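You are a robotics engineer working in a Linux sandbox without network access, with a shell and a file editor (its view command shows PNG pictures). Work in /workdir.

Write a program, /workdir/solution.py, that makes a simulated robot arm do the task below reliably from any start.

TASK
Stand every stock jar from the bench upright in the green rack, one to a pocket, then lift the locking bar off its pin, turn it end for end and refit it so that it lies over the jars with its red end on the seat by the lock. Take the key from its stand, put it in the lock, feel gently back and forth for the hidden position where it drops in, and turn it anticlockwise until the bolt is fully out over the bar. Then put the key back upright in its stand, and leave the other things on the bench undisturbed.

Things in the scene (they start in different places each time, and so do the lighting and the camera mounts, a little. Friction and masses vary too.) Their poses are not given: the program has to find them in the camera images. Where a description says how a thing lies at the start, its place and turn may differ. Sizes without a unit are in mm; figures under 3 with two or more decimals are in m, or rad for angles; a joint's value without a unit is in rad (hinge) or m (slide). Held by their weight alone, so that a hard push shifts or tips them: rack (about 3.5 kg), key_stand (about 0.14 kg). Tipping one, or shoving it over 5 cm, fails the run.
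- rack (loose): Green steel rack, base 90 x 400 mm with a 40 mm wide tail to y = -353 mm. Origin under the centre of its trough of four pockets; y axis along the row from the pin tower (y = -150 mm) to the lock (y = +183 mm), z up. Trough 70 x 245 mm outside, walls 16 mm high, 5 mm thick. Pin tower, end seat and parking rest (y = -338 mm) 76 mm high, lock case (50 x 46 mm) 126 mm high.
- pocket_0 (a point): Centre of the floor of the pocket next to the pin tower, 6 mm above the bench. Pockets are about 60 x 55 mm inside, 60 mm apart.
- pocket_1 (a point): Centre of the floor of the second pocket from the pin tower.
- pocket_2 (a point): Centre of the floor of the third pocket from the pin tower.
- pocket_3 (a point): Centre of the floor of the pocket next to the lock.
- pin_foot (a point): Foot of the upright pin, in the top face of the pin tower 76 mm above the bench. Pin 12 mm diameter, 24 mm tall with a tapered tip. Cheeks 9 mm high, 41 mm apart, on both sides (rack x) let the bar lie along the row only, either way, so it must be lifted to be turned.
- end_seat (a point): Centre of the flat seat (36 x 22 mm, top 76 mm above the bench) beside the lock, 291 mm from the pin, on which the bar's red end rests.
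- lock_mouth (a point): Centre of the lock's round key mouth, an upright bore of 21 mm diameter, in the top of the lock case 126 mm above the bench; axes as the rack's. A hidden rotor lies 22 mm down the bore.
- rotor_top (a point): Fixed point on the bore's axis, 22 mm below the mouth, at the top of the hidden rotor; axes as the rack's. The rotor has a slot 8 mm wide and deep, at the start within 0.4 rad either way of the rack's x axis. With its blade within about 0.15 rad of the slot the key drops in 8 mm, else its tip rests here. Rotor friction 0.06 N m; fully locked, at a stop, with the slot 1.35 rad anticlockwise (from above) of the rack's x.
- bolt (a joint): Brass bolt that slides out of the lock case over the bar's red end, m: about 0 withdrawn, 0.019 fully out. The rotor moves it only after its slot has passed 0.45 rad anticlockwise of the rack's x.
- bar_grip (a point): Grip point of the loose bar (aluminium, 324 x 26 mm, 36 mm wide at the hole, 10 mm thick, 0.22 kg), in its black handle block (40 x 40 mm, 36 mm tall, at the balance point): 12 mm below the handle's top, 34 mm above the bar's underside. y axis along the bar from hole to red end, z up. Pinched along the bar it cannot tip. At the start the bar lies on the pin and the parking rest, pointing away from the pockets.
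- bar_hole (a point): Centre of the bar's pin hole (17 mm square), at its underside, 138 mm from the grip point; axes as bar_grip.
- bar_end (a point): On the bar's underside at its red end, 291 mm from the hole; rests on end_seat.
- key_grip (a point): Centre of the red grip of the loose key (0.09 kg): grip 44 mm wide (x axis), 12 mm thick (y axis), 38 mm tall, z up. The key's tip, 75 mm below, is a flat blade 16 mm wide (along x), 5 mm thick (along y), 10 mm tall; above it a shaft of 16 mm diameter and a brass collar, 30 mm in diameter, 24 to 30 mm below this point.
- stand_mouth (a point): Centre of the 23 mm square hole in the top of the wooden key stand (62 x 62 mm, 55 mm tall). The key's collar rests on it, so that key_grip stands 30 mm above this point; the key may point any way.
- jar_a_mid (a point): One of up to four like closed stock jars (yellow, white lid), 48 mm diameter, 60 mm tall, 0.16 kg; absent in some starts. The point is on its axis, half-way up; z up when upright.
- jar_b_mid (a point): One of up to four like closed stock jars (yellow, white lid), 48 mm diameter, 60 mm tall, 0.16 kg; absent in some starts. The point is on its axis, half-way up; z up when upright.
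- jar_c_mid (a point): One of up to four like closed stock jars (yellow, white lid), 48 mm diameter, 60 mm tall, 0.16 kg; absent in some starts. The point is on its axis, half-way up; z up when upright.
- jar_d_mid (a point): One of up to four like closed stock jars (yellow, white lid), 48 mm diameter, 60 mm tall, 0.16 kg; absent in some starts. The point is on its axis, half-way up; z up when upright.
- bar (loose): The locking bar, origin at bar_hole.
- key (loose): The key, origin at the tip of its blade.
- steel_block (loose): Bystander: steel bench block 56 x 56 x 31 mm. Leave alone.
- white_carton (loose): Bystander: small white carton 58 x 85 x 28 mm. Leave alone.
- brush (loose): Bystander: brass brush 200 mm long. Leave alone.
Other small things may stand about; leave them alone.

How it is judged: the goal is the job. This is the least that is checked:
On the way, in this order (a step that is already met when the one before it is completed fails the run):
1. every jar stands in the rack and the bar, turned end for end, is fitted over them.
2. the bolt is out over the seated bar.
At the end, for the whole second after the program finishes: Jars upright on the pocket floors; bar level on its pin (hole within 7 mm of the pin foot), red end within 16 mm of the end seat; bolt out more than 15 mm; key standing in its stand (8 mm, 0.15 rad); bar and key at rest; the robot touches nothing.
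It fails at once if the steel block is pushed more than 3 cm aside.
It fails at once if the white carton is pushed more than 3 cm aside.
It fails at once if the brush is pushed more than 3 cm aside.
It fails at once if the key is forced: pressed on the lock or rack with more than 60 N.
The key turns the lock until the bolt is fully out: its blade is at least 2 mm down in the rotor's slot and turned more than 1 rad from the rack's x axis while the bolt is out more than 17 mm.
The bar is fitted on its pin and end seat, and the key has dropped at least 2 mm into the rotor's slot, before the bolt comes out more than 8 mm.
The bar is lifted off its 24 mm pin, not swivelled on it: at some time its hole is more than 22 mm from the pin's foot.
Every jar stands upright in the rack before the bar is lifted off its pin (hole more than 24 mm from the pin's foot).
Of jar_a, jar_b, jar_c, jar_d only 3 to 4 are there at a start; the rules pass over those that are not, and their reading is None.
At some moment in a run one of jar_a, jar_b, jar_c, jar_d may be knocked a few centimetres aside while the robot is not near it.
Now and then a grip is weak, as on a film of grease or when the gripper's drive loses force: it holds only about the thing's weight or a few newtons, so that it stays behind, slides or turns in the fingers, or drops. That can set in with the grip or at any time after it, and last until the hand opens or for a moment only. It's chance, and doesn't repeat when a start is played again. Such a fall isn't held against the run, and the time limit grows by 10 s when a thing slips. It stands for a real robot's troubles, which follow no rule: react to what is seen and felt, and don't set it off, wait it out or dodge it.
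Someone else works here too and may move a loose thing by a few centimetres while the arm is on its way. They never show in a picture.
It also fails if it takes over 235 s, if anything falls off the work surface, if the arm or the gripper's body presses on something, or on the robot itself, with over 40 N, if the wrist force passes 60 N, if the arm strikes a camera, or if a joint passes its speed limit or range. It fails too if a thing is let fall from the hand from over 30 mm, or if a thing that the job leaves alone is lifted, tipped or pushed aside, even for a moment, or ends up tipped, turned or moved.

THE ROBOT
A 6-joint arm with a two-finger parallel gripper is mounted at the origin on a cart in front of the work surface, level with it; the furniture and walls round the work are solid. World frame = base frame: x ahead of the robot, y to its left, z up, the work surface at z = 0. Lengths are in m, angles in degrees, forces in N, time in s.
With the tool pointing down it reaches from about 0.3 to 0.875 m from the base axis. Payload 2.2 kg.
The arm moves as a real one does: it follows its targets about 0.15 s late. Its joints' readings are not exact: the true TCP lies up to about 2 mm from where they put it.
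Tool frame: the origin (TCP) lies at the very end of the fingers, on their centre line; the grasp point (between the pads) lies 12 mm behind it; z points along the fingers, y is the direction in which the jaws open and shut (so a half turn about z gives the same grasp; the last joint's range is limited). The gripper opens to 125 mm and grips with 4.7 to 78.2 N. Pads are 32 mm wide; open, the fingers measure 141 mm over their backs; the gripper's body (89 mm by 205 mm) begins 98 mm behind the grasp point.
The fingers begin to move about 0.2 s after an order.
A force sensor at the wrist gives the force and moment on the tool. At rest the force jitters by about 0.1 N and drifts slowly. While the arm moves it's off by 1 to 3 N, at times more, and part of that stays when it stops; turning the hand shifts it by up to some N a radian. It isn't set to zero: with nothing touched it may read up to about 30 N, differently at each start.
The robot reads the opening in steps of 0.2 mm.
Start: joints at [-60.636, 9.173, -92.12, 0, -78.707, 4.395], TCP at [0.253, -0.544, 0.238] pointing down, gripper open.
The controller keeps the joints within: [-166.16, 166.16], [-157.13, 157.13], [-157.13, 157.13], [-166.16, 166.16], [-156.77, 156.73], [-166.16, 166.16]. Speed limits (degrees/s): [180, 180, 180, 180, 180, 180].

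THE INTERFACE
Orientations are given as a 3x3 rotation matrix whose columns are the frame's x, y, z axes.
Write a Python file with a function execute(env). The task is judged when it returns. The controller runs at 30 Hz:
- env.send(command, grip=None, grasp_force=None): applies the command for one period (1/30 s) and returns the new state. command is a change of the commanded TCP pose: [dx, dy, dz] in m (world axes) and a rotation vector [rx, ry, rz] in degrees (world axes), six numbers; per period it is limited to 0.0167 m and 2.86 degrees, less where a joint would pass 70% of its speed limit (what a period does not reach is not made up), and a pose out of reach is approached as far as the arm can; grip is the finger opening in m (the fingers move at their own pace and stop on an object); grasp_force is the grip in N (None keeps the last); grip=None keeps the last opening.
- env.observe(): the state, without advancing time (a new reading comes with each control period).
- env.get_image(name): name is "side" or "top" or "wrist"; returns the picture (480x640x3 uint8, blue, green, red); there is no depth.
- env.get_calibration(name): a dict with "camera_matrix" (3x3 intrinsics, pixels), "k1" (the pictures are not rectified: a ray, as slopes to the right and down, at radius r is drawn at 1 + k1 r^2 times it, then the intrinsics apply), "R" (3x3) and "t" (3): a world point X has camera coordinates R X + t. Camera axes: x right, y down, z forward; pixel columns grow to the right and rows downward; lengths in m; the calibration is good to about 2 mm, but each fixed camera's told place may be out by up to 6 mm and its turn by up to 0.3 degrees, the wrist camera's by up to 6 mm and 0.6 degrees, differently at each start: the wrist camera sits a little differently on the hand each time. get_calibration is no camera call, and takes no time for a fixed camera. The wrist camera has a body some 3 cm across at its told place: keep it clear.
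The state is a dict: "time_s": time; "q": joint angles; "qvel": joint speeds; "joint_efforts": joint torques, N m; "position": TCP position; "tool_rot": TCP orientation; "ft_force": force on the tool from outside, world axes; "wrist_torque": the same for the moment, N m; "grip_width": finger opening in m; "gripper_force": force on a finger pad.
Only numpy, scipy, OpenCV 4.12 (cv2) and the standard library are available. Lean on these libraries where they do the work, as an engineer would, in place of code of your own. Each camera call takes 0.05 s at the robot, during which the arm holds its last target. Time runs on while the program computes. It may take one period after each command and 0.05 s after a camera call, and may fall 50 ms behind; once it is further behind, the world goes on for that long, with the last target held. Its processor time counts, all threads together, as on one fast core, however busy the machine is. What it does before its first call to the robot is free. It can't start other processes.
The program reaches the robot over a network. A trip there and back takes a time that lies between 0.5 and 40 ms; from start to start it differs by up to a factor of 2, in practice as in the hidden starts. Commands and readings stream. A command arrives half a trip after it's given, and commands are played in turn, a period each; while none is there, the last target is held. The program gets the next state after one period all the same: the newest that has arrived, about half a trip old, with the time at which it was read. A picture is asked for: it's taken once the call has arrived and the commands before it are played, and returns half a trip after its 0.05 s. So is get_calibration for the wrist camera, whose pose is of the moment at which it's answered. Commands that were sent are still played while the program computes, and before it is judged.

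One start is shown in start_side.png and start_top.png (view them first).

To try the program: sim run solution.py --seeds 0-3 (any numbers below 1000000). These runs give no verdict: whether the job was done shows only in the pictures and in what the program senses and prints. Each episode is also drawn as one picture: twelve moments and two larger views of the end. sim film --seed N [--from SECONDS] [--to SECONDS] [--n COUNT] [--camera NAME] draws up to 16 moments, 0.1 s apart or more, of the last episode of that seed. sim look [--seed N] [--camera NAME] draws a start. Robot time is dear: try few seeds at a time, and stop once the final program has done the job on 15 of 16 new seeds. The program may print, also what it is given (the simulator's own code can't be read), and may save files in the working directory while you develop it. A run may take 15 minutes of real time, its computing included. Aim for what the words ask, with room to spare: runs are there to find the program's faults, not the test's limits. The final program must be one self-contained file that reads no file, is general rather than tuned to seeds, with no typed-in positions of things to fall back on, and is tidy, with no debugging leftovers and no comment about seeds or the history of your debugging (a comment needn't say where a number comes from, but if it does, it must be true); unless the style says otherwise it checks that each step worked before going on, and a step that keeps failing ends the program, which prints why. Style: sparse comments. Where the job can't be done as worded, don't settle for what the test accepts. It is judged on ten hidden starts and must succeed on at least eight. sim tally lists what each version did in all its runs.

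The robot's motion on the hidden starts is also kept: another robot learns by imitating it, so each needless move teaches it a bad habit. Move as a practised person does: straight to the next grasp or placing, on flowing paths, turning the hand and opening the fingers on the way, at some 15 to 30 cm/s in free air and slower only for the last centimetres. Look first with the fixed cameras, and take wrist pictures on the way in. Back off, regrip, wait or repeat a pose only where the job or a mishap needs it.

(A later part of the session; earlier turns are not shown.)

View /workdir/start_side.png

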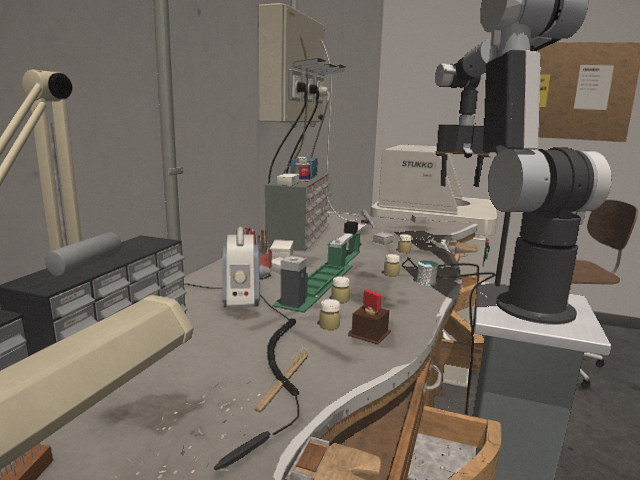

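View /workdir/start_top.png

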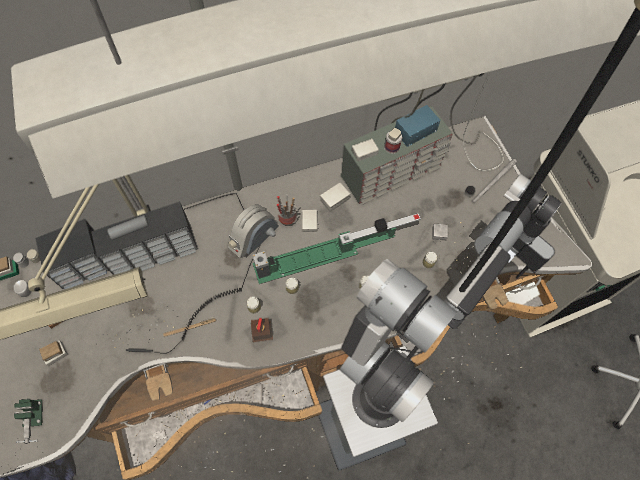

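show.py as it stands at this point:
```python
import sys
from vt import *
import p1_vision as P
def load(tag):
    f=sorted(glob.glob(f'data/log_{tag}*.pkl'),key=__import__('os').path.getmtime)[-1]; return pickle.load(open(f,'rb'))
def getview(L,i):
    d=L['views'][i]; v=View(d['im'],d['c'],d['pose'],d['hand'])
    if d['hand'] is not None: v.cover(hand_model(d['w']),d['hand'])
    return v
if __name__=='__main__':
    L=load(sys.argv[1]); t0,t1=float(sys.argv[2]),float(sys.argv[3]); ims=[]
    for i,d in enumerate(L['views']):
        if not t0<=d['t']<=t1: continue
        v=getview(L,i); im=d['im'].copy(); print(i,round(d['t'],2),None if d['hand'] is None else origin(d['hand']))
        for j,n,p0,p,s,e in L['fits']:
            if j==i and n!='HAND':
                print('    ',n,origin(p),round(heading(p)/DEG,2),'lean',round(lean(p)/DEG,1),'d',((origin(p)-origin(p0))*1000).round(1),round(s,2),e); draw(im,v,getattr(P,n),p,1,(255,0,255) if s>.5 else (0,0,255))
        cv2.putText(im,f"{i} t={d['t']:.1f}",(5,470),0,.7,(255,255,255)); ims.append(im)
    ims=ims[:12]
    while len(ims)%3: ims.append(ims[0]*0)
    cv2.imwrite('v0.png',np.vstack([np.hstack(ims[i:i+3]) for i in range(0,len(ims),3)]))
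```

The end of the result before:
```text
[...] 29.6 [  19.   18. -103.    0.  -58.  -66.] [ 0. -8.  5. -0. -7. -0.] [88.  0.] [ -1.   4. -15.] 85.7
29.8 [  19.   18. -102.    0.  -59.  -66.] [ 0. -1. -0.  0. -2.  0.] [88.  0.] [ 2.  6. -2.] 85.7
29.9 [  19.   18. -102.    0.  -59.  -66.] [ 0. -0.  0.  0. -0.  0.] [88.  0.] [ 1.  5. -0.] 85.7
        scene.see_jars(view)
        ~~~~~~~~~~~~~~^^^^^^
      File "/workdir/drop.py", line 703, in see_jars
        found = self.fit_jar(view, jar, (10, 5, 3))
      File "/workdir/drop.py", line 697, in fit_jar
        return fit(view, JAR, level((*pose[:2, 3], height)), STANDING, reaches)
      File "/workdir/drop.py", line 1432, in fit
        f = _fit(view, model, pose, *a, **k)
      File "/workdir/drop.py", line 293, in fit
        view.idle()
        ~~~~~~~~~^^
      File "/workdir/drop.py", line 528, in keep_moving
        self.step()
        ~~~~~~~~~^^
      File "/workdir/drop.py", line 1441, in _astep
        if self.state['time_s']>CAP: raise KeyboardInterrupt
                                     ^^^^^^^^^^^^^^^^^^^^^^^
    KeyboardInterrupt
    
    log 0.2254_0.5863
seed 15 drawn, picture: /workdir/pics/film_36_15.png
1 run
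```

```bash
cd /workdir && cat p1_vision.py
```

```bash
cd /workdir && cat p2_arm.py; cat devtail.py droptail.py show.py
```

```bash
cd /workdir && cat p3_task.py | head -330
```

```bash
cd /workdir && cat p3_task.py | tail -n +331; python3 show.py 0.2254 17 23
```

```text
"""Rack the stock jars, refit the locking bar over them, lock it and put the key back."""
import itertools
import time
from collections import namedtuple

import cv2
import numpy as np
from scipy.optimize import least_squares
from scipy.spatial.transform import Rotation

MM = 1e-3
DEG = np.pi / 180
UP = np.array([0.0, 0.0, 1.0])


class Mishap(Exception):
    """Something went wrong that another try may mend."""


class Failure(Exception):
    """A step that cannot be completed."""


# ---------------------------------------------------------------- geometry

def frame(position=(0, 0, 0), rotvec=(0, 0, 0)):
    pose = np.eye(4)
    pose[:3, :3] = Rotation.from_rotvec(rotvec).as_matrix()
    pose[:3, 3] = position
    return pose


def level(position, yaw=0.0):
    return frame(position, yaw * UP)


def turned(pose, anchor, rotvec):
    """A pose turned, by a rotation vector in the outer frame, about one of its own points."""
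    point = apply(pose, anchor)
    return frame(point, rotvec) @ frame(-point) @ pose


def apply(pose, points):
    return np.asarray(points) @ pose[:3, :3].T + pose[:3, 3]


def inverse(pose):
    return np.linalg.inv(pose)


def origin(pose):
    return pose[:3, 3].copy()


def heading(pose):
    return np.arctan2(pose[1, 0], pose[0, 0])


def lean(pose):
    return np.arccos(np.clip(pose[2, 2], -1, 1))


def apart(a, b):
    return np.hypot(a[0] - b[0], a[1] - b[1])


def wrap(angle, period=2 * np.pi):
    return (angle + period / 2) % period - period / 2


def box(x, y, z, radius=0.0):
    """Corner points in m of a box given by its ranges in mm, with rounded edges if asked."""
    corners = np.array(list(itertools.product(*[(lo + radius, hi - radius) for lo, hi in (x, y, z)])))
    if radius:
        rays = np.array([r for r in itertools.product((0, 1), repeat=3) if any(r)], float)
        rays *= radius / np.linalg.norm(rays, axis=1, keepdims=True)
        corners = np.vstack([c + rays * np.sign(c - corners.mean(0)) for c in corners])
    return corners * MM


def rings(*sections, at=(0, 0), sides=24):
    """Points in m on the circles (radius, height) in mm of a turned shape."""
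    a = np.linspace(0, 2 * np.pi, sides, endpoint=False)
    return np.vstack([np.c_[at[0] + r * np.cos(a), at[1] + r * np.sin(a), np.full(sides, z)]
                      for r, z in sections]) * MM


# ---------------------------------------------------------------- models

# A model is a list of convex parts, each of which may hide the ones before it.
Part = namedtuple("Part", "colour points")

JAR = [Part("yellow", rings((21.5, -30), (23.6, -28), (23.6, 9), (20, 15))),
       Part("white", rings((22.2, 15), (22.2, 28.5), (21.2, 30)))]
RACK = [Part("green", box((-45, 45), (-188, 212), (0, 6))),
        Part("green", box((-20, 20), (-353, -188), (0, 6))),
        *[Part("plain", rings((3.7, 6), (3.7, 8.5), at=(x, y), sides=12))
          for x in (-37, 37) for y in (-179, 115)],
        Part(None, box((-35, 35), (-122.5, 122.5), (6, 16))),
        Part(None, box((-16, 16), (-348, -328), (6, 76))),
        Part(None, box((-24, 24), (-173, -128), (6, 85))),
        Part(None, rings((6, 76), (6, 100), at=(0, -150), sides=8)),
        Part(None, box((-18, 18), (130, 152), (6, 76))),
        Part("plain", box((-16, 16), (132, 150), (76, 76))),
        Part(None, box((-25, 25), (160, 206), (6, 126))),
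        Part("pale", box((-25, 25), (160, 206), (126, 126))),
        *[Part("brass", rings((2.9, 126), (2.9, 127), at=(x, y), sides=12))
          for x in (-20, 20) for y in (165, 201)]]
BAR = [Part(None, box((-18, 18), (-21, 21), (0, 10))),
       Part(None, box((-13, 13), (21, 303), (0, 10))),
       Part("pale", box((-18, 18), (-21, 21), (10, 10))),
       Part("pale", box((-13, 13), (21, 303), (10, 10))),
       Part("red", box((-9, 9), (279, 299), (10.5, 10.5))),
       Part("dark", box((-20, 20), (118, 158), (10, 46), radius=4))]
KEY = [Part(None, rings((8, 0), (8, 56), sides=12)),
       Part(None, rings((15, 45), (15, 51))),
       Part("red", box((-22, 22), (-6, 6), (56, 94), radius=4))]
LYING_KEY = [Part("white", rings((8, 10), (8, 44), sides=12)), Part("brass", KEY[1].points), KEY[2]]
STAND = [Part("brown", box((-37, 37), (-37, 37), (0, 4))),
         Part("brown", box((-31, 31), (-31, 31), (4, 55)))]


def hand_model(opening):
    """The gripper in the tool frame, as the wrist camera sees it."""
    half = opening / MM / 2
    pad = box((-14.9, 14.9), (half, half + 3.5), (-58, -1.5))
    finger = np.vstack([box((-14, 15.8), (half + 3.5, half + 7.3), (-1.5, -1.5)),
                        box((-14, 15.8), (half + 3.5, half + 11.1), (-80, -80))])
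    slide = box((-18, 18), (half + 3.5, half + 50), (-126, -80))
    jaws = [Part(colour, points * (1, side, 1)) for side in (1, -1)
            for colour, points in (("dark", pad), ("dark", finger), (None, slide))]
    return [Part("dark", box((-25, 24.4), (-100, 100), (-160, -126)))] + jaws


# ---------------------------------------------------------------- vision

def likeness(colour, bgr):
    """How much pixels look like a colour: 0 to 1, or on a log scale for 'pale' and 'dark'."""
    b, g, r = bgr[..., 0], bgr[..., 1], bgr[..., 2]
    total = b + g + r + 20
    if colour in ("pale", "dark"):
        return np.log(total) * (2.0 if colour == "pale" else -1.5)
    if colour == "plain":
        return 1 - likeness("green", bgr)
    value = {"green": lambda: (np.minimum(g - r, 3.5 * (g - b)) / total - 0.04) / 0.08,
             "red": lambda: ((r - g - 2 * np.abs(g - b)) / total - 0.1) / 0.16,
             "yellow": lambda: ((g - b - 2 * np.abs(r - g - 0.015 * total)) / total - 0.02) / 0.06,
             "brass": lambda: ((r - b) / total - 0.06) / 0.12,
             "brown": lambda: (np.minimum(r - g, 3 * (g - b)) / total - 0.03) / 0.07}[colour]()
    return np.clip(value, 0, 1)


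def edge_strength(colour, profile):
    """How sharply a colour ends at each place along rows of pixels."""
    if colour == "white":
        # In shadow a white lid can be darker than the lit bench behind it.
        tinted = np.maximum(0, -np.minimum(edge_strength("yellow", profile), edge_strength("green", profile)))
        return np.sqrt(np.abs(edge_strength("pale", profile)) + tinted)
    like = likeness(colour, profile)
    return (like[:, :-4] + like[:, 1:-3] - like[:, 3:-1] - like[:, 4:]) / 2


def balanced(image):
    """The picture without haze and colour cast."""
    pixels = np.float32(image[::6, ::6].reshape(-1, 3))
    haze = np.clip(np.percentile(pixels.mean(1), 0.5) - 18, 0, 40)
    greys = pixels[(np.ptp(pixels, axis=1) < 0.25 * pixels.max(1)) & (pixels.min(1) > 65) & (pixels.max(1) < 230)]
    tint = np.median(greys / greys.mean(1, keepdims=True), axis=0) if len(greys) else np.ones(3)
    return np.maximum(cv2.transform(np.float32(image), np.c_[np.diag(1 / tint), np.full(3, -haze)]), 0)


class View:
    """A picture with its camera: pose is camera to world, hand the tool's pose for wrist pictures."""

    def __init__(self, image, calibration, pose, hand=None, idle=lambda: None):
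        self.image = balanced(image)
        self.matrix = np.array(calibration["camera_matrix"])
        self.k1 = calibration["k1"]
        self.focal = self.matrix[0, 0]
        self.size = np.array(image.shape[1::-1])
        self.pose, self.to_camera, self.hand = pose, inverse(pose), hand
        self.idle = idle
        self.covers = []

    def slopes(self, points):
        p = apply(self.to_camera, points)
        return p[..., :2] / np.maximum(p[..., 2:], 0.01)

    def pixels(self, slopes):
        r2 = np.minimum((slopes ** 2).sum(-1, keepdims=True), 1.5)
        return slopes * (1 + self.k1 * r2) * self.focal + self.matrix[:2, 2]

    def project(self, points):
        return self.pixels(self.slopes(points))

    def on_plane(self, pixel, height):
        slope = cv2.undistortPoints(np.float64([[pixel]]), self.matrix, np.array([self.k1, 0, 0, 0]))
        ray = self.pose[:3, :3] @ np.append(slope, 1)
        return origin(self.pose) + ray * (height - self.pose[2, 3]) / ray[2]

    def hull(self, points):
        slopes = self.slopes(points)
        order = cv2.convexHull(slopes.astype(np.float32), returnPoints=False).ravel()
        return order, slopes[order]

    def cover(self, model, pose):
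        """Note that a thing stands in front of whatever is sought next."""
        self.covers += [self.hull(apply(pose, part.points))[1] for part in model]

    def shows(self, points, covers=(), margin=2.0):
        slopes = self.slopes(points)
        pixels = self.pixels(slopes)
        clear = np.all((pixels > 4) & (pixels < self.size - 5), axis=1)
        for hull in (*self.covers, *covers):
            edge = np.roll(hull, -1, axis=0) - hull
            outward = edge[:, ::-1] * (1, -1) / (np.linalg.norm(edge, axis=1, keepdims=True) + 1e-12)
            clear &= (slopes @ outward.T - (hull * outward).sum(1)).max(1) > margin / self.focal
        return clear

    def sample(self, pixels):
        return cv2.remap(self.image, pixels.astype(np.float32), None, cv2.INTER_LINEAR,
                         borderMode=cv2.BORDER_REPLICATE)


def outline(view, model, pose):
    """Yield (colour, model points, outward picture normals, runs along x) for each part's visible outline."""
    hulls = [view.hull(apply(pose, part.points)) for part in model]
    for i, (part, (order, hull)) in enumerate(zip(model, hulls)):
        if part.colour is None:
            continue
        corners = part.points[np.append(order, order[0])]
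        length = np.linalg.norm(np.roll(hull, -1, axis=0) - hull, axis=1) * view.focal + 1e-9
        run = np.append(0, np.cumsum(length))
        along = np.arange(0.5, run[-1], np.clip(run[-1] / 60, 2.5, 7))
        edge = np.searchsorted(run, along) - 1
        direction = corners[edge + 1] - corners[edge]
        points = corners[edge] + direction * ((along - run[edge]) / length[edge])[:, None]
        seen = view.shows(apply(pose, points), [h for _, h in hulls[i + 1:]])
        for other, (_, h) in zip(model[:i], hulls):
            if other.colour == part.colour:
                seen &= view.shows(apply(pose, points), [h])
        points, direction = points[seen], direction[seen]
        if len(points):
            tangent = view.project(apply(pose, points + 0.01 * direction)) - view.project(apply(pose, points))
            normals = tangent[:, ::-1] * (1, -1) / np.linalg.norm(tangent, axis=1, keepdims=True)
            yield part.colour, points, normals, np.abs(direction[:, 0]) > np.abs(direction[:, 1])


def match_edges(view, model, pose, reach):
    """Seek each outline point's edge along its normal: (points, normals, edge pixels, found, runs along x)."""
    steps = np.arange(-reach - 2, reach + 3)
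    matches = [(np.empty((0, 3)), np.empty((0, 2)), np.empty((0, 2)), np.empty(0, bool), np.empty(0, bool))]
    for colour, points, normals, along_x in outline(view, model, pose):
        pixels = view.project(apply(pose, points))
        profile = view.sample(pixels[:, None] + steps[:, None] * normals[:, None])
        drop = edge_strength(colour, profile)
        best = np.argmax(drop / (1 + (steps[2:-2] / (1.5 * reach)) ** 2), axis=1)
        rows = np.arange(len(points))
        window = profile[rows[:, None], best[:, None] + np.arange(5)]
        contrast = window[:, :1] - window[:, 4:]
        inside = ((window - window[:, 4:]) * contrast).sum(-1) / ((contrast ** 2).sum(-1) + 1e-6)
        offset = steps[best] + np.clip(inside, 0, 1).sum(1) - 0.5
        matches.append((points, normals, pixels + offset[:, None] * normals, drop[rows, best] > 0.35, along_x))
    return [np.concatenate(column) for column in zip(*matches)]


# Expected errors (x, y, z in m and turns about them in rad) of a pose that is to be refined.
ON_BENCH = np.array([0.01, 0.01, 0, 0, 0, 0.1])
STANDING = np.array([0.01, 0.01, 0, 0, 0, 0])
ANYHOW = np.array([0.01, 0.01, 0.01, 0.15, 0.15, 0.15])
Fit = namedtuple("Fit", "pose support edges")


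def fit(view, model, pose, spread, reaches=(8, 3), pivot=(0, 0, 0), axes=np.eye(3)):
    """Refine a pose on the picture's edges, moving it along axes and turning it about a model point.

    The support is the share of the outline that was found, in the worse of the model's x and y directions.
    """
    free = spread > 0
    centre = apply(pose, pivot)
    centred = frame(-centre) @ pose

    def moved(x):
        step = np.zeros(6)
        step[free] = x * spread[free]
        return frame(centre + axes @ step[:3], axes @ step[3:]) @ centred

    def misses(x):
        return ((view.project(apply(moved(x), points)) - edges) * normals).sum(1)

    x = np.zeros(free.sum())
    for reach in reaches:
        view.idle()
        points, normals, edges, found, along_x = match_edges(view, model, moved(x), reach)
        if found.sum() < 8:
            return Fit(pose, 0.0, 0)
        x = least_squares(lambda x: np.append(misses(x)[found], 0.7 * x), x, loss="cauchy",
                          f_scale=reach / 5, x_scale="jac", ftol=1e-3, max_nfev=10).x
    close = found & (np.abs(misses(x)) < 1.3)
    shares = [close[group].mean() for group in (along_x, ~along_x) if group.sum() >= 8]
    return Fit(moved(x), min(shares, default=0.0), close.sum())


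def plainest(simple, free):
    """Prefer the simple explanation of a picture unless the free one is clearly better."""
    return free if free.edges > 1.12 * simple.edges + 2 or free.support > simple.support + 0.25 else simple


def snap(view, model, pose, colour, span, anchor=(0, 0, 0)):
    """Slide a pose over the bench to where the picture has its patch of colour: (pose, likeness 0 to 1)."""
    view.idle()
    point = apply(pose, anchor)
    scale = view.focal / np.linalg.norm(point - origin(view.pose))
    shrink = max(1.0, scale * 2 * MM)
    reach, rim = int(span * scale / shrink) + 1, max(2, int(6 * MM * scale / shrink))
    shapes = [(part.colour, view.project(apply(pose, part.points)) / shrink) for part in model]
    own = np.vstack([s for c, s in shapes if c == colour])
    low = np.floor(np.maximum(own.min(0) - rim, -reach)).astype(int)
    high = np.ceil(np.minimum(own.max(0) + rim, view.size / shrink + reach)).astype(int)
    if np.any(high - low < 3):
        return pose, 0.0
    patch = np.zeros((high - low)[::-1], np.float32)
    for c, shape in shapes:
        if c is not None:
            hull = cv2.convexHull(np.int32((shape - low) * 16))
            cv2.fillConvexPoly(patch, hull, float(c == colour), shift=4)
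    if patch.sum() < 6:
        return pose, 0.0
    template = 2 * patch - cv2.dilate(patch, np.ones((2 * rim + 1,) * 2))
    grid = np.stack(np.meshgrid(*[np.arange(a - reach, b + reach) for a, b in zip(low, high)]), -1) * shrink
    like = likeness(colour, view.sample(grid)) * np.all((grid >= 0) & (grid < view.size), axis=-1)
    _, score, _, peak = cv2.minMaxLoc(cv2.matchTemplate(np.float32(like), template, cv2.TM_CCORR))
    target = view.on_plane(view.project(point) + (np.array(peak) - reach) * shrink, point[2])
    return frame(target - point) @ pose, float(score / patch.sum())


def blobs(view, colour, height, area):
    """Bench points at a given height of the patches of a colour whose size in m^2 lies within area."""
    view.idle()
    if colour == "dark":
        mask = cv2.morphologyEx(np.uint8(view.image.max(2) < 48), cv2.MORPH_OPEN, np.ones((17, 17)))
        for hull in view.covers:
            cv2.fillPoly(mask, [np.int32(view.pixels(hull))], 0)
    else:
        mask = np.uint8(likeness(colour, view.image) > 0.5)
    _, _, stats, centres = cv2.connectedComponentsWithStats(mask)
    points = []
    for pixels, centre in zip(stats[1:, cv2.CC_STAT_AREA], centres[1:]):
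        if pixels >= 6:
            point = view.on_plane(centre, height)
            depth = apply(view.to_camera, point)[2]
            if depth > 0 and area[0] < pixels * (depth / view.focal) ** 2 < area[1] and within_reach(point):
                points.append(point)
    return points


def within_reach(point):
    return point[0] > 0.2 and 0.28 < np.hypot(point[0], point[1]) < 0.875


def search(view, model, pose, colour, span, turns, anchor=(0, 0, 0)):
    """The best snap over several turns, in degrees, about the vertical through anchor."""
    return max((snap(view, model, turned(pose, anchor, turn * DEG * UP), colour, span, anchor) for turn in turns),
               key=lambda trial: trial[1])


def best_fit(view, model, guesses, anchor=(0, 0, 0), spread=ANYHOW):
    """The best fit from several guesses, for a thing that has been dropped."""
    fits = [fit(view, model, guess, spread, (12, 7, 4, 3), anchor) for guess in guesses]
    return max(fits, key=lambda found: found.edges * found.support, default=Fit(None, 0.0, 0))
```

```text


# ---------------------------------------------------------------- arm

SHOULDER_HEIGHT, UPPER_ARM, FOREARM, TOOL_LENGTH, SIDE_OFFSET = 0.340, 0.404, 0.544, 0.393, 0.046
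PERIOD = 1 / 30
EXPOSURE = 0.05
LAG = 0.15
SPEED = 0.22
TURN_RATE = 50 * DEG
FIRM_TOUCH = 8.0
FLIP = np.diag([1.0, -1.0, -1.0, 1.0])
ACROSS = (0, 1, 3, 4)


def hand_pose(place):
    """The tool's pose at a place: x, y, z, yaw, and pitch about the jaw axis."""
    return level(place[:3], place[3]) @ FLIP @ frame(rotvec=(0, place[4], 0))


def tool_pose(state):
    pose = np.eye(4)
    pose[:3, :3], pose[:3, 3] = state["tool_rot"], state["position"]
    return pose


def arm_allows(place, last_joint=148):
    """Whether the arm takes up a place comfortably, well within the ranges of its joints."""
    pose = hand_pose(place)
    x, y, z = apply(pose, (0, 0, -TOOL_LENGTH)) - SHOULDER_HEIGHT * UP
    radius = np.hypot(x, y)
    if radius < 0.29 or (abs(place[4]) > 0.3 and not 0.33 < radius < 0.68):
        return False
    base, span = np.arctan2(y, x) + np.arcsin(SIDE_OFFSET / radius), np.hypot(radius, z)
    bend = np.arccos(min(1, (span ** 2 + FOREARM ** 2 - UPPER_ARM ** 2) / (2 * span * FOREARM)))
    forearm = Rotation.from_euler("ZY", (base, np.arctan2(radius, z) + bend))
    wrist = forearm.inv() * Rotation.from_matrix(pose[:3, :3]) * Rotation.from_euler("z", np.pi)
    q4, q5, q6 = np.abs(wrist.as_euler("ZYZ", degrees=True))
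    return q4 < 130 and 20 < q5 < 145 and q6 < last_joint and abs(base - place[3]) < np.pi


def nearest_yaw(point, yaw, preferred):
    """Of the two equal grips at yaw, the one nearer to preferred among those that the last joint allows."""
    return min(wrap(yaw, np.pi) + np.pi * np.arange(-1, 2),
               key=lambda y: (not arm_allows([*point[:3], y, 0]), abs(y - preferred)))


def ease(u):
    u = np.clip(u, 0, 1)
    return u * u * (3 - 2 * u)


def swell(u):
    return 4 * ease(u) * (1 - ease(u))


def fade(u):
    return 1 - (1 - np.clip(u, 0, 1)) ** 2


def duration(change):
    distance, turn = np.linalg.norm(change[:3]), np.hypot(change[3], 1.5 * change[4])
    return max(distance / SPEED + min(0.3, 2.5 * distance ** 0.5), turn / TURN_RATE + 0.2)


def rise(height):
    return np.array([0, 0, height, 0, 0.0])


def size(change):
    """One length for a sideways move and turn together."""
    return np.linalg.norm(change * (1, 1, 0, 0.1, 0.1), axis=-1)


Stroke = namedtuple("Stroke", "change start time shape")


class Arm:
    """Moves the tool along the sum of overlapping smooth strokes, so that paths flow and can be bent."""

    def __init__(self, env):
        self.env = env
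        self.state = env.observe()
        self.base = np.array([*self.state["position"], heading(self.pose), 0.0])
        self.sent = [self.base] * 10
        self.strokes = []
        self.clock = 0.0
        self.bias, self.bias_weight = np.zeros(5), 0.0
        self.opening, self.squeeze = self.state["grip_width"], 40.0
        self.held_width = None
        self.in_contact = False
        self.last_step = time.process_time()
        self.wrenches = [self.wrench()]
        self.tare()

    @property
    def pose(self):
        return tool_pose(self.state)

    @property
    def height(self):
        return self.state["position"][2]

    @property
    def goal(self):
        return self.base + sum(s.change * s.shape(1.0) for s in self.strokes)

    def target(self, ahead=0.0):
        now = self.clock + np.asarray(ahead)[..., None]
        return self.base + 0 * now + sum(s.change * s.shape((now - s.start) / s.time) for s in self.strokes)

    def remaining(self, axes=range(5)):
        return max([s.start + s.time - self.clock for s in self.strokes if s.change[list(axes)].any()], default=0.0)

    def wrench(self):
        return np.array([self.state["ft_force"], self.state["wrist_torque"]]) @ self.pose[:3, :3]

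    def tare(self):
        self.zero = np.median(self.wrenches, axis=0)

    def felt(self):
        """Force and moment since the last tare, in world axes."""
        return (self.wrenches[-1] - self.zero) @ self.pose[:3, :3].T

    def step(self):
        self.clock += PERIOD
        self.base = self.base + sum(s.change * s.shape(1.0) for s in self.strokes if s.start + s.time <= self.clock)
        self.strokes = [s for s in self.strokes if s.start + s.time > self.clock]
        last = self.sent[-1]
        change = self.target() - self.bias - last
        change /= max(1, np.linalg.norm(change[:3]) / 0.016, np.linalg.norm(change[3:]) / (2.8 * DEG))
        turn = Rotation.from_matrix(hand_pose(last + change)[:3, :3] @ hand_pose(last)[:3, :3].T)
        self.state = self.env.send([*change[:3], *turn.as_rotvec(degrees=True)],
                                   grip=self.opening, grasp_force=self.squeeze)
        self.last_step = time.process_time()
        self.sent = self.sent[1:] + [last + change]
        self.wrenches = self.wrenches[-5:] + [self.wrench()]
        if self.held_width and self.state["grip_width"] < 0.6 * self.held_width:
            self.held_width = None
            raise Mishap("it slipped from the fingers")
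        if not self.in_contact:
            self.learn_bias()
            if min(np.linalg.norm(w[0] - self.wrenches[0][0]) for w in self.wrenches[-2:]) > 15:
                self.wrenches = self.wrenches[-1:]
                raise Mishap("the hand bumped into something")

    def learn_bias(self):
        """Average the gap between commands and readings, trusting it most when the arm is slow."""
        if self.clock > 0.8:
            weight = 1 / (1 + (np.linalg.norm(np.ptp(self.sent, axis=0)[:3]) / 0.01) ** 2)
            self.bias_weight = min(self.bias_weight + weight, 40)
            gap = self.state["position"] - (self.sent[-5][:3] + self.sent[-6][:3]) / 2
            self.bias[:3] += (gap - self.bias[:3]) * weight / (self.bias_weight + 0.3)

    def keep_moving(self):
        """Called during long computations, so that the arm does not stall."""
        if self.strokes and time.process_time() - self.last_step > 0.6 * PERIOD:
            self.step()

    def picture(self, camera):
        """Take a picture without losing pace: (image, the tool's pose when it was taken)."""
        if self.strokes:
            self.clock += EXPOSURE / 2
            self.step()
            self.clock += EXPOSURE / 2
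        before = self.env.observe()
        image = self.env.get_image(camera)
        after = self.env.observe()
        share = 1 - EXPOSURE / max(after["time_s"] - before["time_s"], EXPOSURE)
        moved = inverse(tool_pose(before)) @ tool_pose(after)
        turn = Rotation.from_matrix(moved[:3, :3]).as_rotvec()
        return image, tool_pose(before) @ frame(share * origin(moved), share * turn)

    def stroke(self, change, seconds=None, delay=0.0, shape=ease):
        self.strokes.append(Stroke(change, self.clock + delay, seconds or duration(change), shape))

    def run(self, leaving=0.0, axes=range(5)):
        while self.remaining(axes) > leaving:
            self.step()

    def wait(self, seconds):
        for _ in range(round(seconds / PERIOD)):
            self.step()

    def brake(self):
        """Drop all planned motion and come smoothly to rest."""
        velocity = (self.sent[-1] - self.sent[-4]) / (3 * PERIOD)
        self.base, self.strokes = self.target(), []
        self.stroke(0.1 * velocity, 0.2, shape=fade)

    def lower(self, height, creep=0.0, speed=0.025, beyond=0.0, force=4.0):
        """Go down to a height, slowly over the last stretch and on beyond it; stop on contact and say so."""
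        self.tare()
        self.in_contact = True
        self.stroke(rise(min(0, height + creep - self.goal[2])))
        touched = False
        while not touched and self.remaining() > 0.15:
            self.step()
            touched = self.felt()[0, 2] > FIRM_TOUCH
        creeping, settling = 0.0, LAG if creep else 0.0
        while not touched and settling > 0:
            left = self.goal[2] - height
            creeping += PERIOD
            settling -= PERIOD if left + beyond < 0.1 * MM else 0
            pace = min(speed, 0.3 * creeping, 0.014 + 2.5 * max(left, 0))
            self.base = self.base - rise(np.clip(left + beyond, 0, pace * PERIOD))
            self.step()
            touched = self.felt()[0, 2] > (force if creeping > 0.3 else FIRM_TOUCH)
        if touched:
            self.base, self.strokes = self.goal, []
            self.base[2] = self.height
        return touched

    def close(self, width, force):
        """Shut the fingers and say whether they hold something of the expected width."""
        self.opening, self.squeeze = 0.0, force
        widths = [self.state["grip_width"]]
        while len(widths) < 45:
            self.step()
            widths.append(self.state["grip_width"])
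            firm = self.state["gripper_force"] > 0.7 * force and np.ptp(widths[-2:]) < 0.5 * MM
            if firm or (len(widths) > 15 and np.ptp(widths[-5:]) < 0.3 * MM):
                break
        self.in_contact = False
        if abs(widths[-1] - width) < 4 * MM:
            self.held_width = widths[-1]
        return self.held_width is not None

    def release(self, opening):
        self.held_width, self.opening, self.in_contact = None, opening, True
        start = self.state["grip_width"]
        for _ in range(30):
            self.step()
            if self.state["grip_width"] > min(start + 2 * MM, opening - MM):
                break
        self.wrenches, self.in_contact = self.wrenches[-1:], False


# ---- development logging
import pickle, traceback, os, builtins
np.set_printoptions(precision=4, suppress=True, linewidth=200)
LOG = dict(states=[], views=[], fits=[])
_fit, _execute, _step, _init = fit, execute, Arm.step, View.__init__
NAMES = {id(m): n for n, m in dict(JAR=JAR, RACK=RACK, BAR=BAR, KEY=KEY, LYING_KEY=LYING_KEY, STAND=STAND).items()}
def fit(view, model, pose, *a, **k):
    f = _fit(view, model, pose, *a, **k)
    LOG['fits'].append((view.idx, NAMES.get(id(model), 'RACK' if len(model)>10 else 'HAND'), pose, f.pose, float(f.support), int(f.edges)))
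    return f
def _vinit(self, image, calibration, pose, *a, **k):
    _init(self, image, calibration, pose, *a, **k)
    self.idx = len(LOG['views'])
    LOG['views'].append(dict(im=image, c=calibration, pose=pose, hand=self.hand, t=ENV.observe()['time_s'], w=ENV.observe()['grip_width']))
View.__init__ = _vinit
def _astep(self):
    if self.state['time_s']>CAP: raise KeyboardInterrupt
    try: _step(self)
    finally: LOG['states'].append((self.state, self.target(), self.bias.copy(), self.felt(), self.opening))
Arm.step = _astep
def print(*a): builtins.print(f"[{ENV.observe()['time_s']:.1f}]", *a)
def execute(env):
    global ENV
    ENV = env
    tag = '%.4f' % env.get_calibration('top')['t'][0] + '_%.4f' % env.get_calibration('side')['t'][0]
    try:
        _execute(env)
        j=JOB[0]; sc=j.scene; inv=inverse(sc.rack)
        builtins.print('jars',{k:((origin(v)-POCKETS[k])*1000).round(1)[:2] for k,v in sc.racked.items()},'bar',None if sc.bar is None else ((origin(inv@sc.bar)-PIN_FOOT)*1000).round(1),'key',None if sc.key is None else (origin(inverse(sc.stand)@sc.key)*1000).round(1))
        if LOOK and not j.grip:
            j.fly(np.array([*apply(sc.rack,(-0.03,0.08,0.2)),heading(sc.rack),0])); j.arm.run(); j.arm.wait(.2); j.wrist_view()
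    except BaseException: builtins.print(traceback.format_exc())
    builtins.print('log', tag)
    pickle.dump(LOG, open(f'/workdir/data/log_{tag}.pkl', 'wb'))

LOOK=True
CAP=100
JOB=[]
_ji=Job.__init__
def _jinit(self,env):
    JOB[:]=[self]; _ji(self,env)
Job.__init__=_jinit

import json
CFG=json.load(open('/workdir/drop.json'))
class Dropper:
    def __init__(s,env):
        s.env=env; s.t=None; s.n=0; s.was=None
        rng=np.random.default_rng(int(abs(env.get_calibration('top')['t'][0])*1e7)+CFG.get('salt',0))
        s.kind=CFG['kind']; s.nth=int(rng.choice(CFG['nth'])); s.delay=rng.uniform(*CFG['delay']); s.len=CFG.get('len',0.4)
        builtins.print('drop',s.kind,s.nth,round(s.delay,2))
    def __getattr__(s,n): return getattr(s.env,n)
    def send(s,c,grip=None,grasp_force=None):
        j=JOB[0]; g=getattr(j,'grip',None); now=s.env.observe()['time_s']
        if g is not None and g is not s.was and g is globals()[s.kind]:
            s.n+=1
            if s.n==s.nth: s.t=now+s.delay; s.w=j.arm.held_width
        s.was=g
        if s.t and s.t<now<s.t+s.len and grip==0: grip=s.w+CFG.get('gap',0.0015)
        return s.env.send(c,grip=grip,grasp_force=grasp_force)
_ex2=execute
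LOOK=False
CAP=CFG.get('cap',60)
def _run(self):
    if 'j' in CFG['steps']:
        while self.jars_left(): self.attempt("racking a jar", self.rack_jar, self.glance_at_jars)
    if 'b' in CFG['steps']: self.attempt("refitting the bar", self.refit_bar, self.scene.see_bar)
    if 'l' in CFG['steps']: self.attempt("turning the lock", self.lock, self.scene.see_key)
    if 'k' in CFG['steps']: self.attempt("putting the key back", self.return_key, self.scene.see_key)
    self.arm.run()
Job.run=_run
def execute(env): _ex2(Dropper(env))
import sys
from vt import *
import p1_vision as P
def load(tag):
    f=sorted(glob.glob(f'data/log_{tag}*.pkl'),key=__import__('os').path.getmtime)[-1]; return pickle.load(open(f,'rb'))
def getview(L,i):
    d=L['views'][i]; v=View(d['im'],d['c'],d['pose'],d['hand'])
    if d['hand'] is not None: v.cover(hand_model(d['w']),d['hand'])
    return v
if __name__=='__main__':
    L=load(sys.argv[1]); t0,t1=float(sys.argv[2]),float(sys.argv[3]); ims=[]
    for i,d in enumerate(L['views']):
        if not t0<=d['t']<=t1: continue
        v=getview(L,i); im=d['im'].copy(); print(i,round(d['t'],2),None if d['hand'] is None else origin(d['hand']))
        for j,n,p0,p,s,e in L['fits']:
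            if j==i and n!='HAND':
                print('    ',n,origin(p),round(heading(p)/DEG,2),'lean',round(lean(p)/DEG,1),'d',((origin(p)-origin(p0))*1000).round(1),round(s,2),e); draw(im,v,getattr(P,n),p,1,(255,0,255) if s>.5 else (0,0,255))
        cv2.putText(im,f"{i} t={d['t']:.1f}",(5,470),0,.7,(255,255,255)); ims.append(im)
    ims=ims[:12]
    while len(ims)%3: ims.append(ims[0]*0)
    cv2.imwrite('v0.png',np.vstack([np.hstack(ims[i:i+3]) for i in range(0,len(ims),3)]))
```

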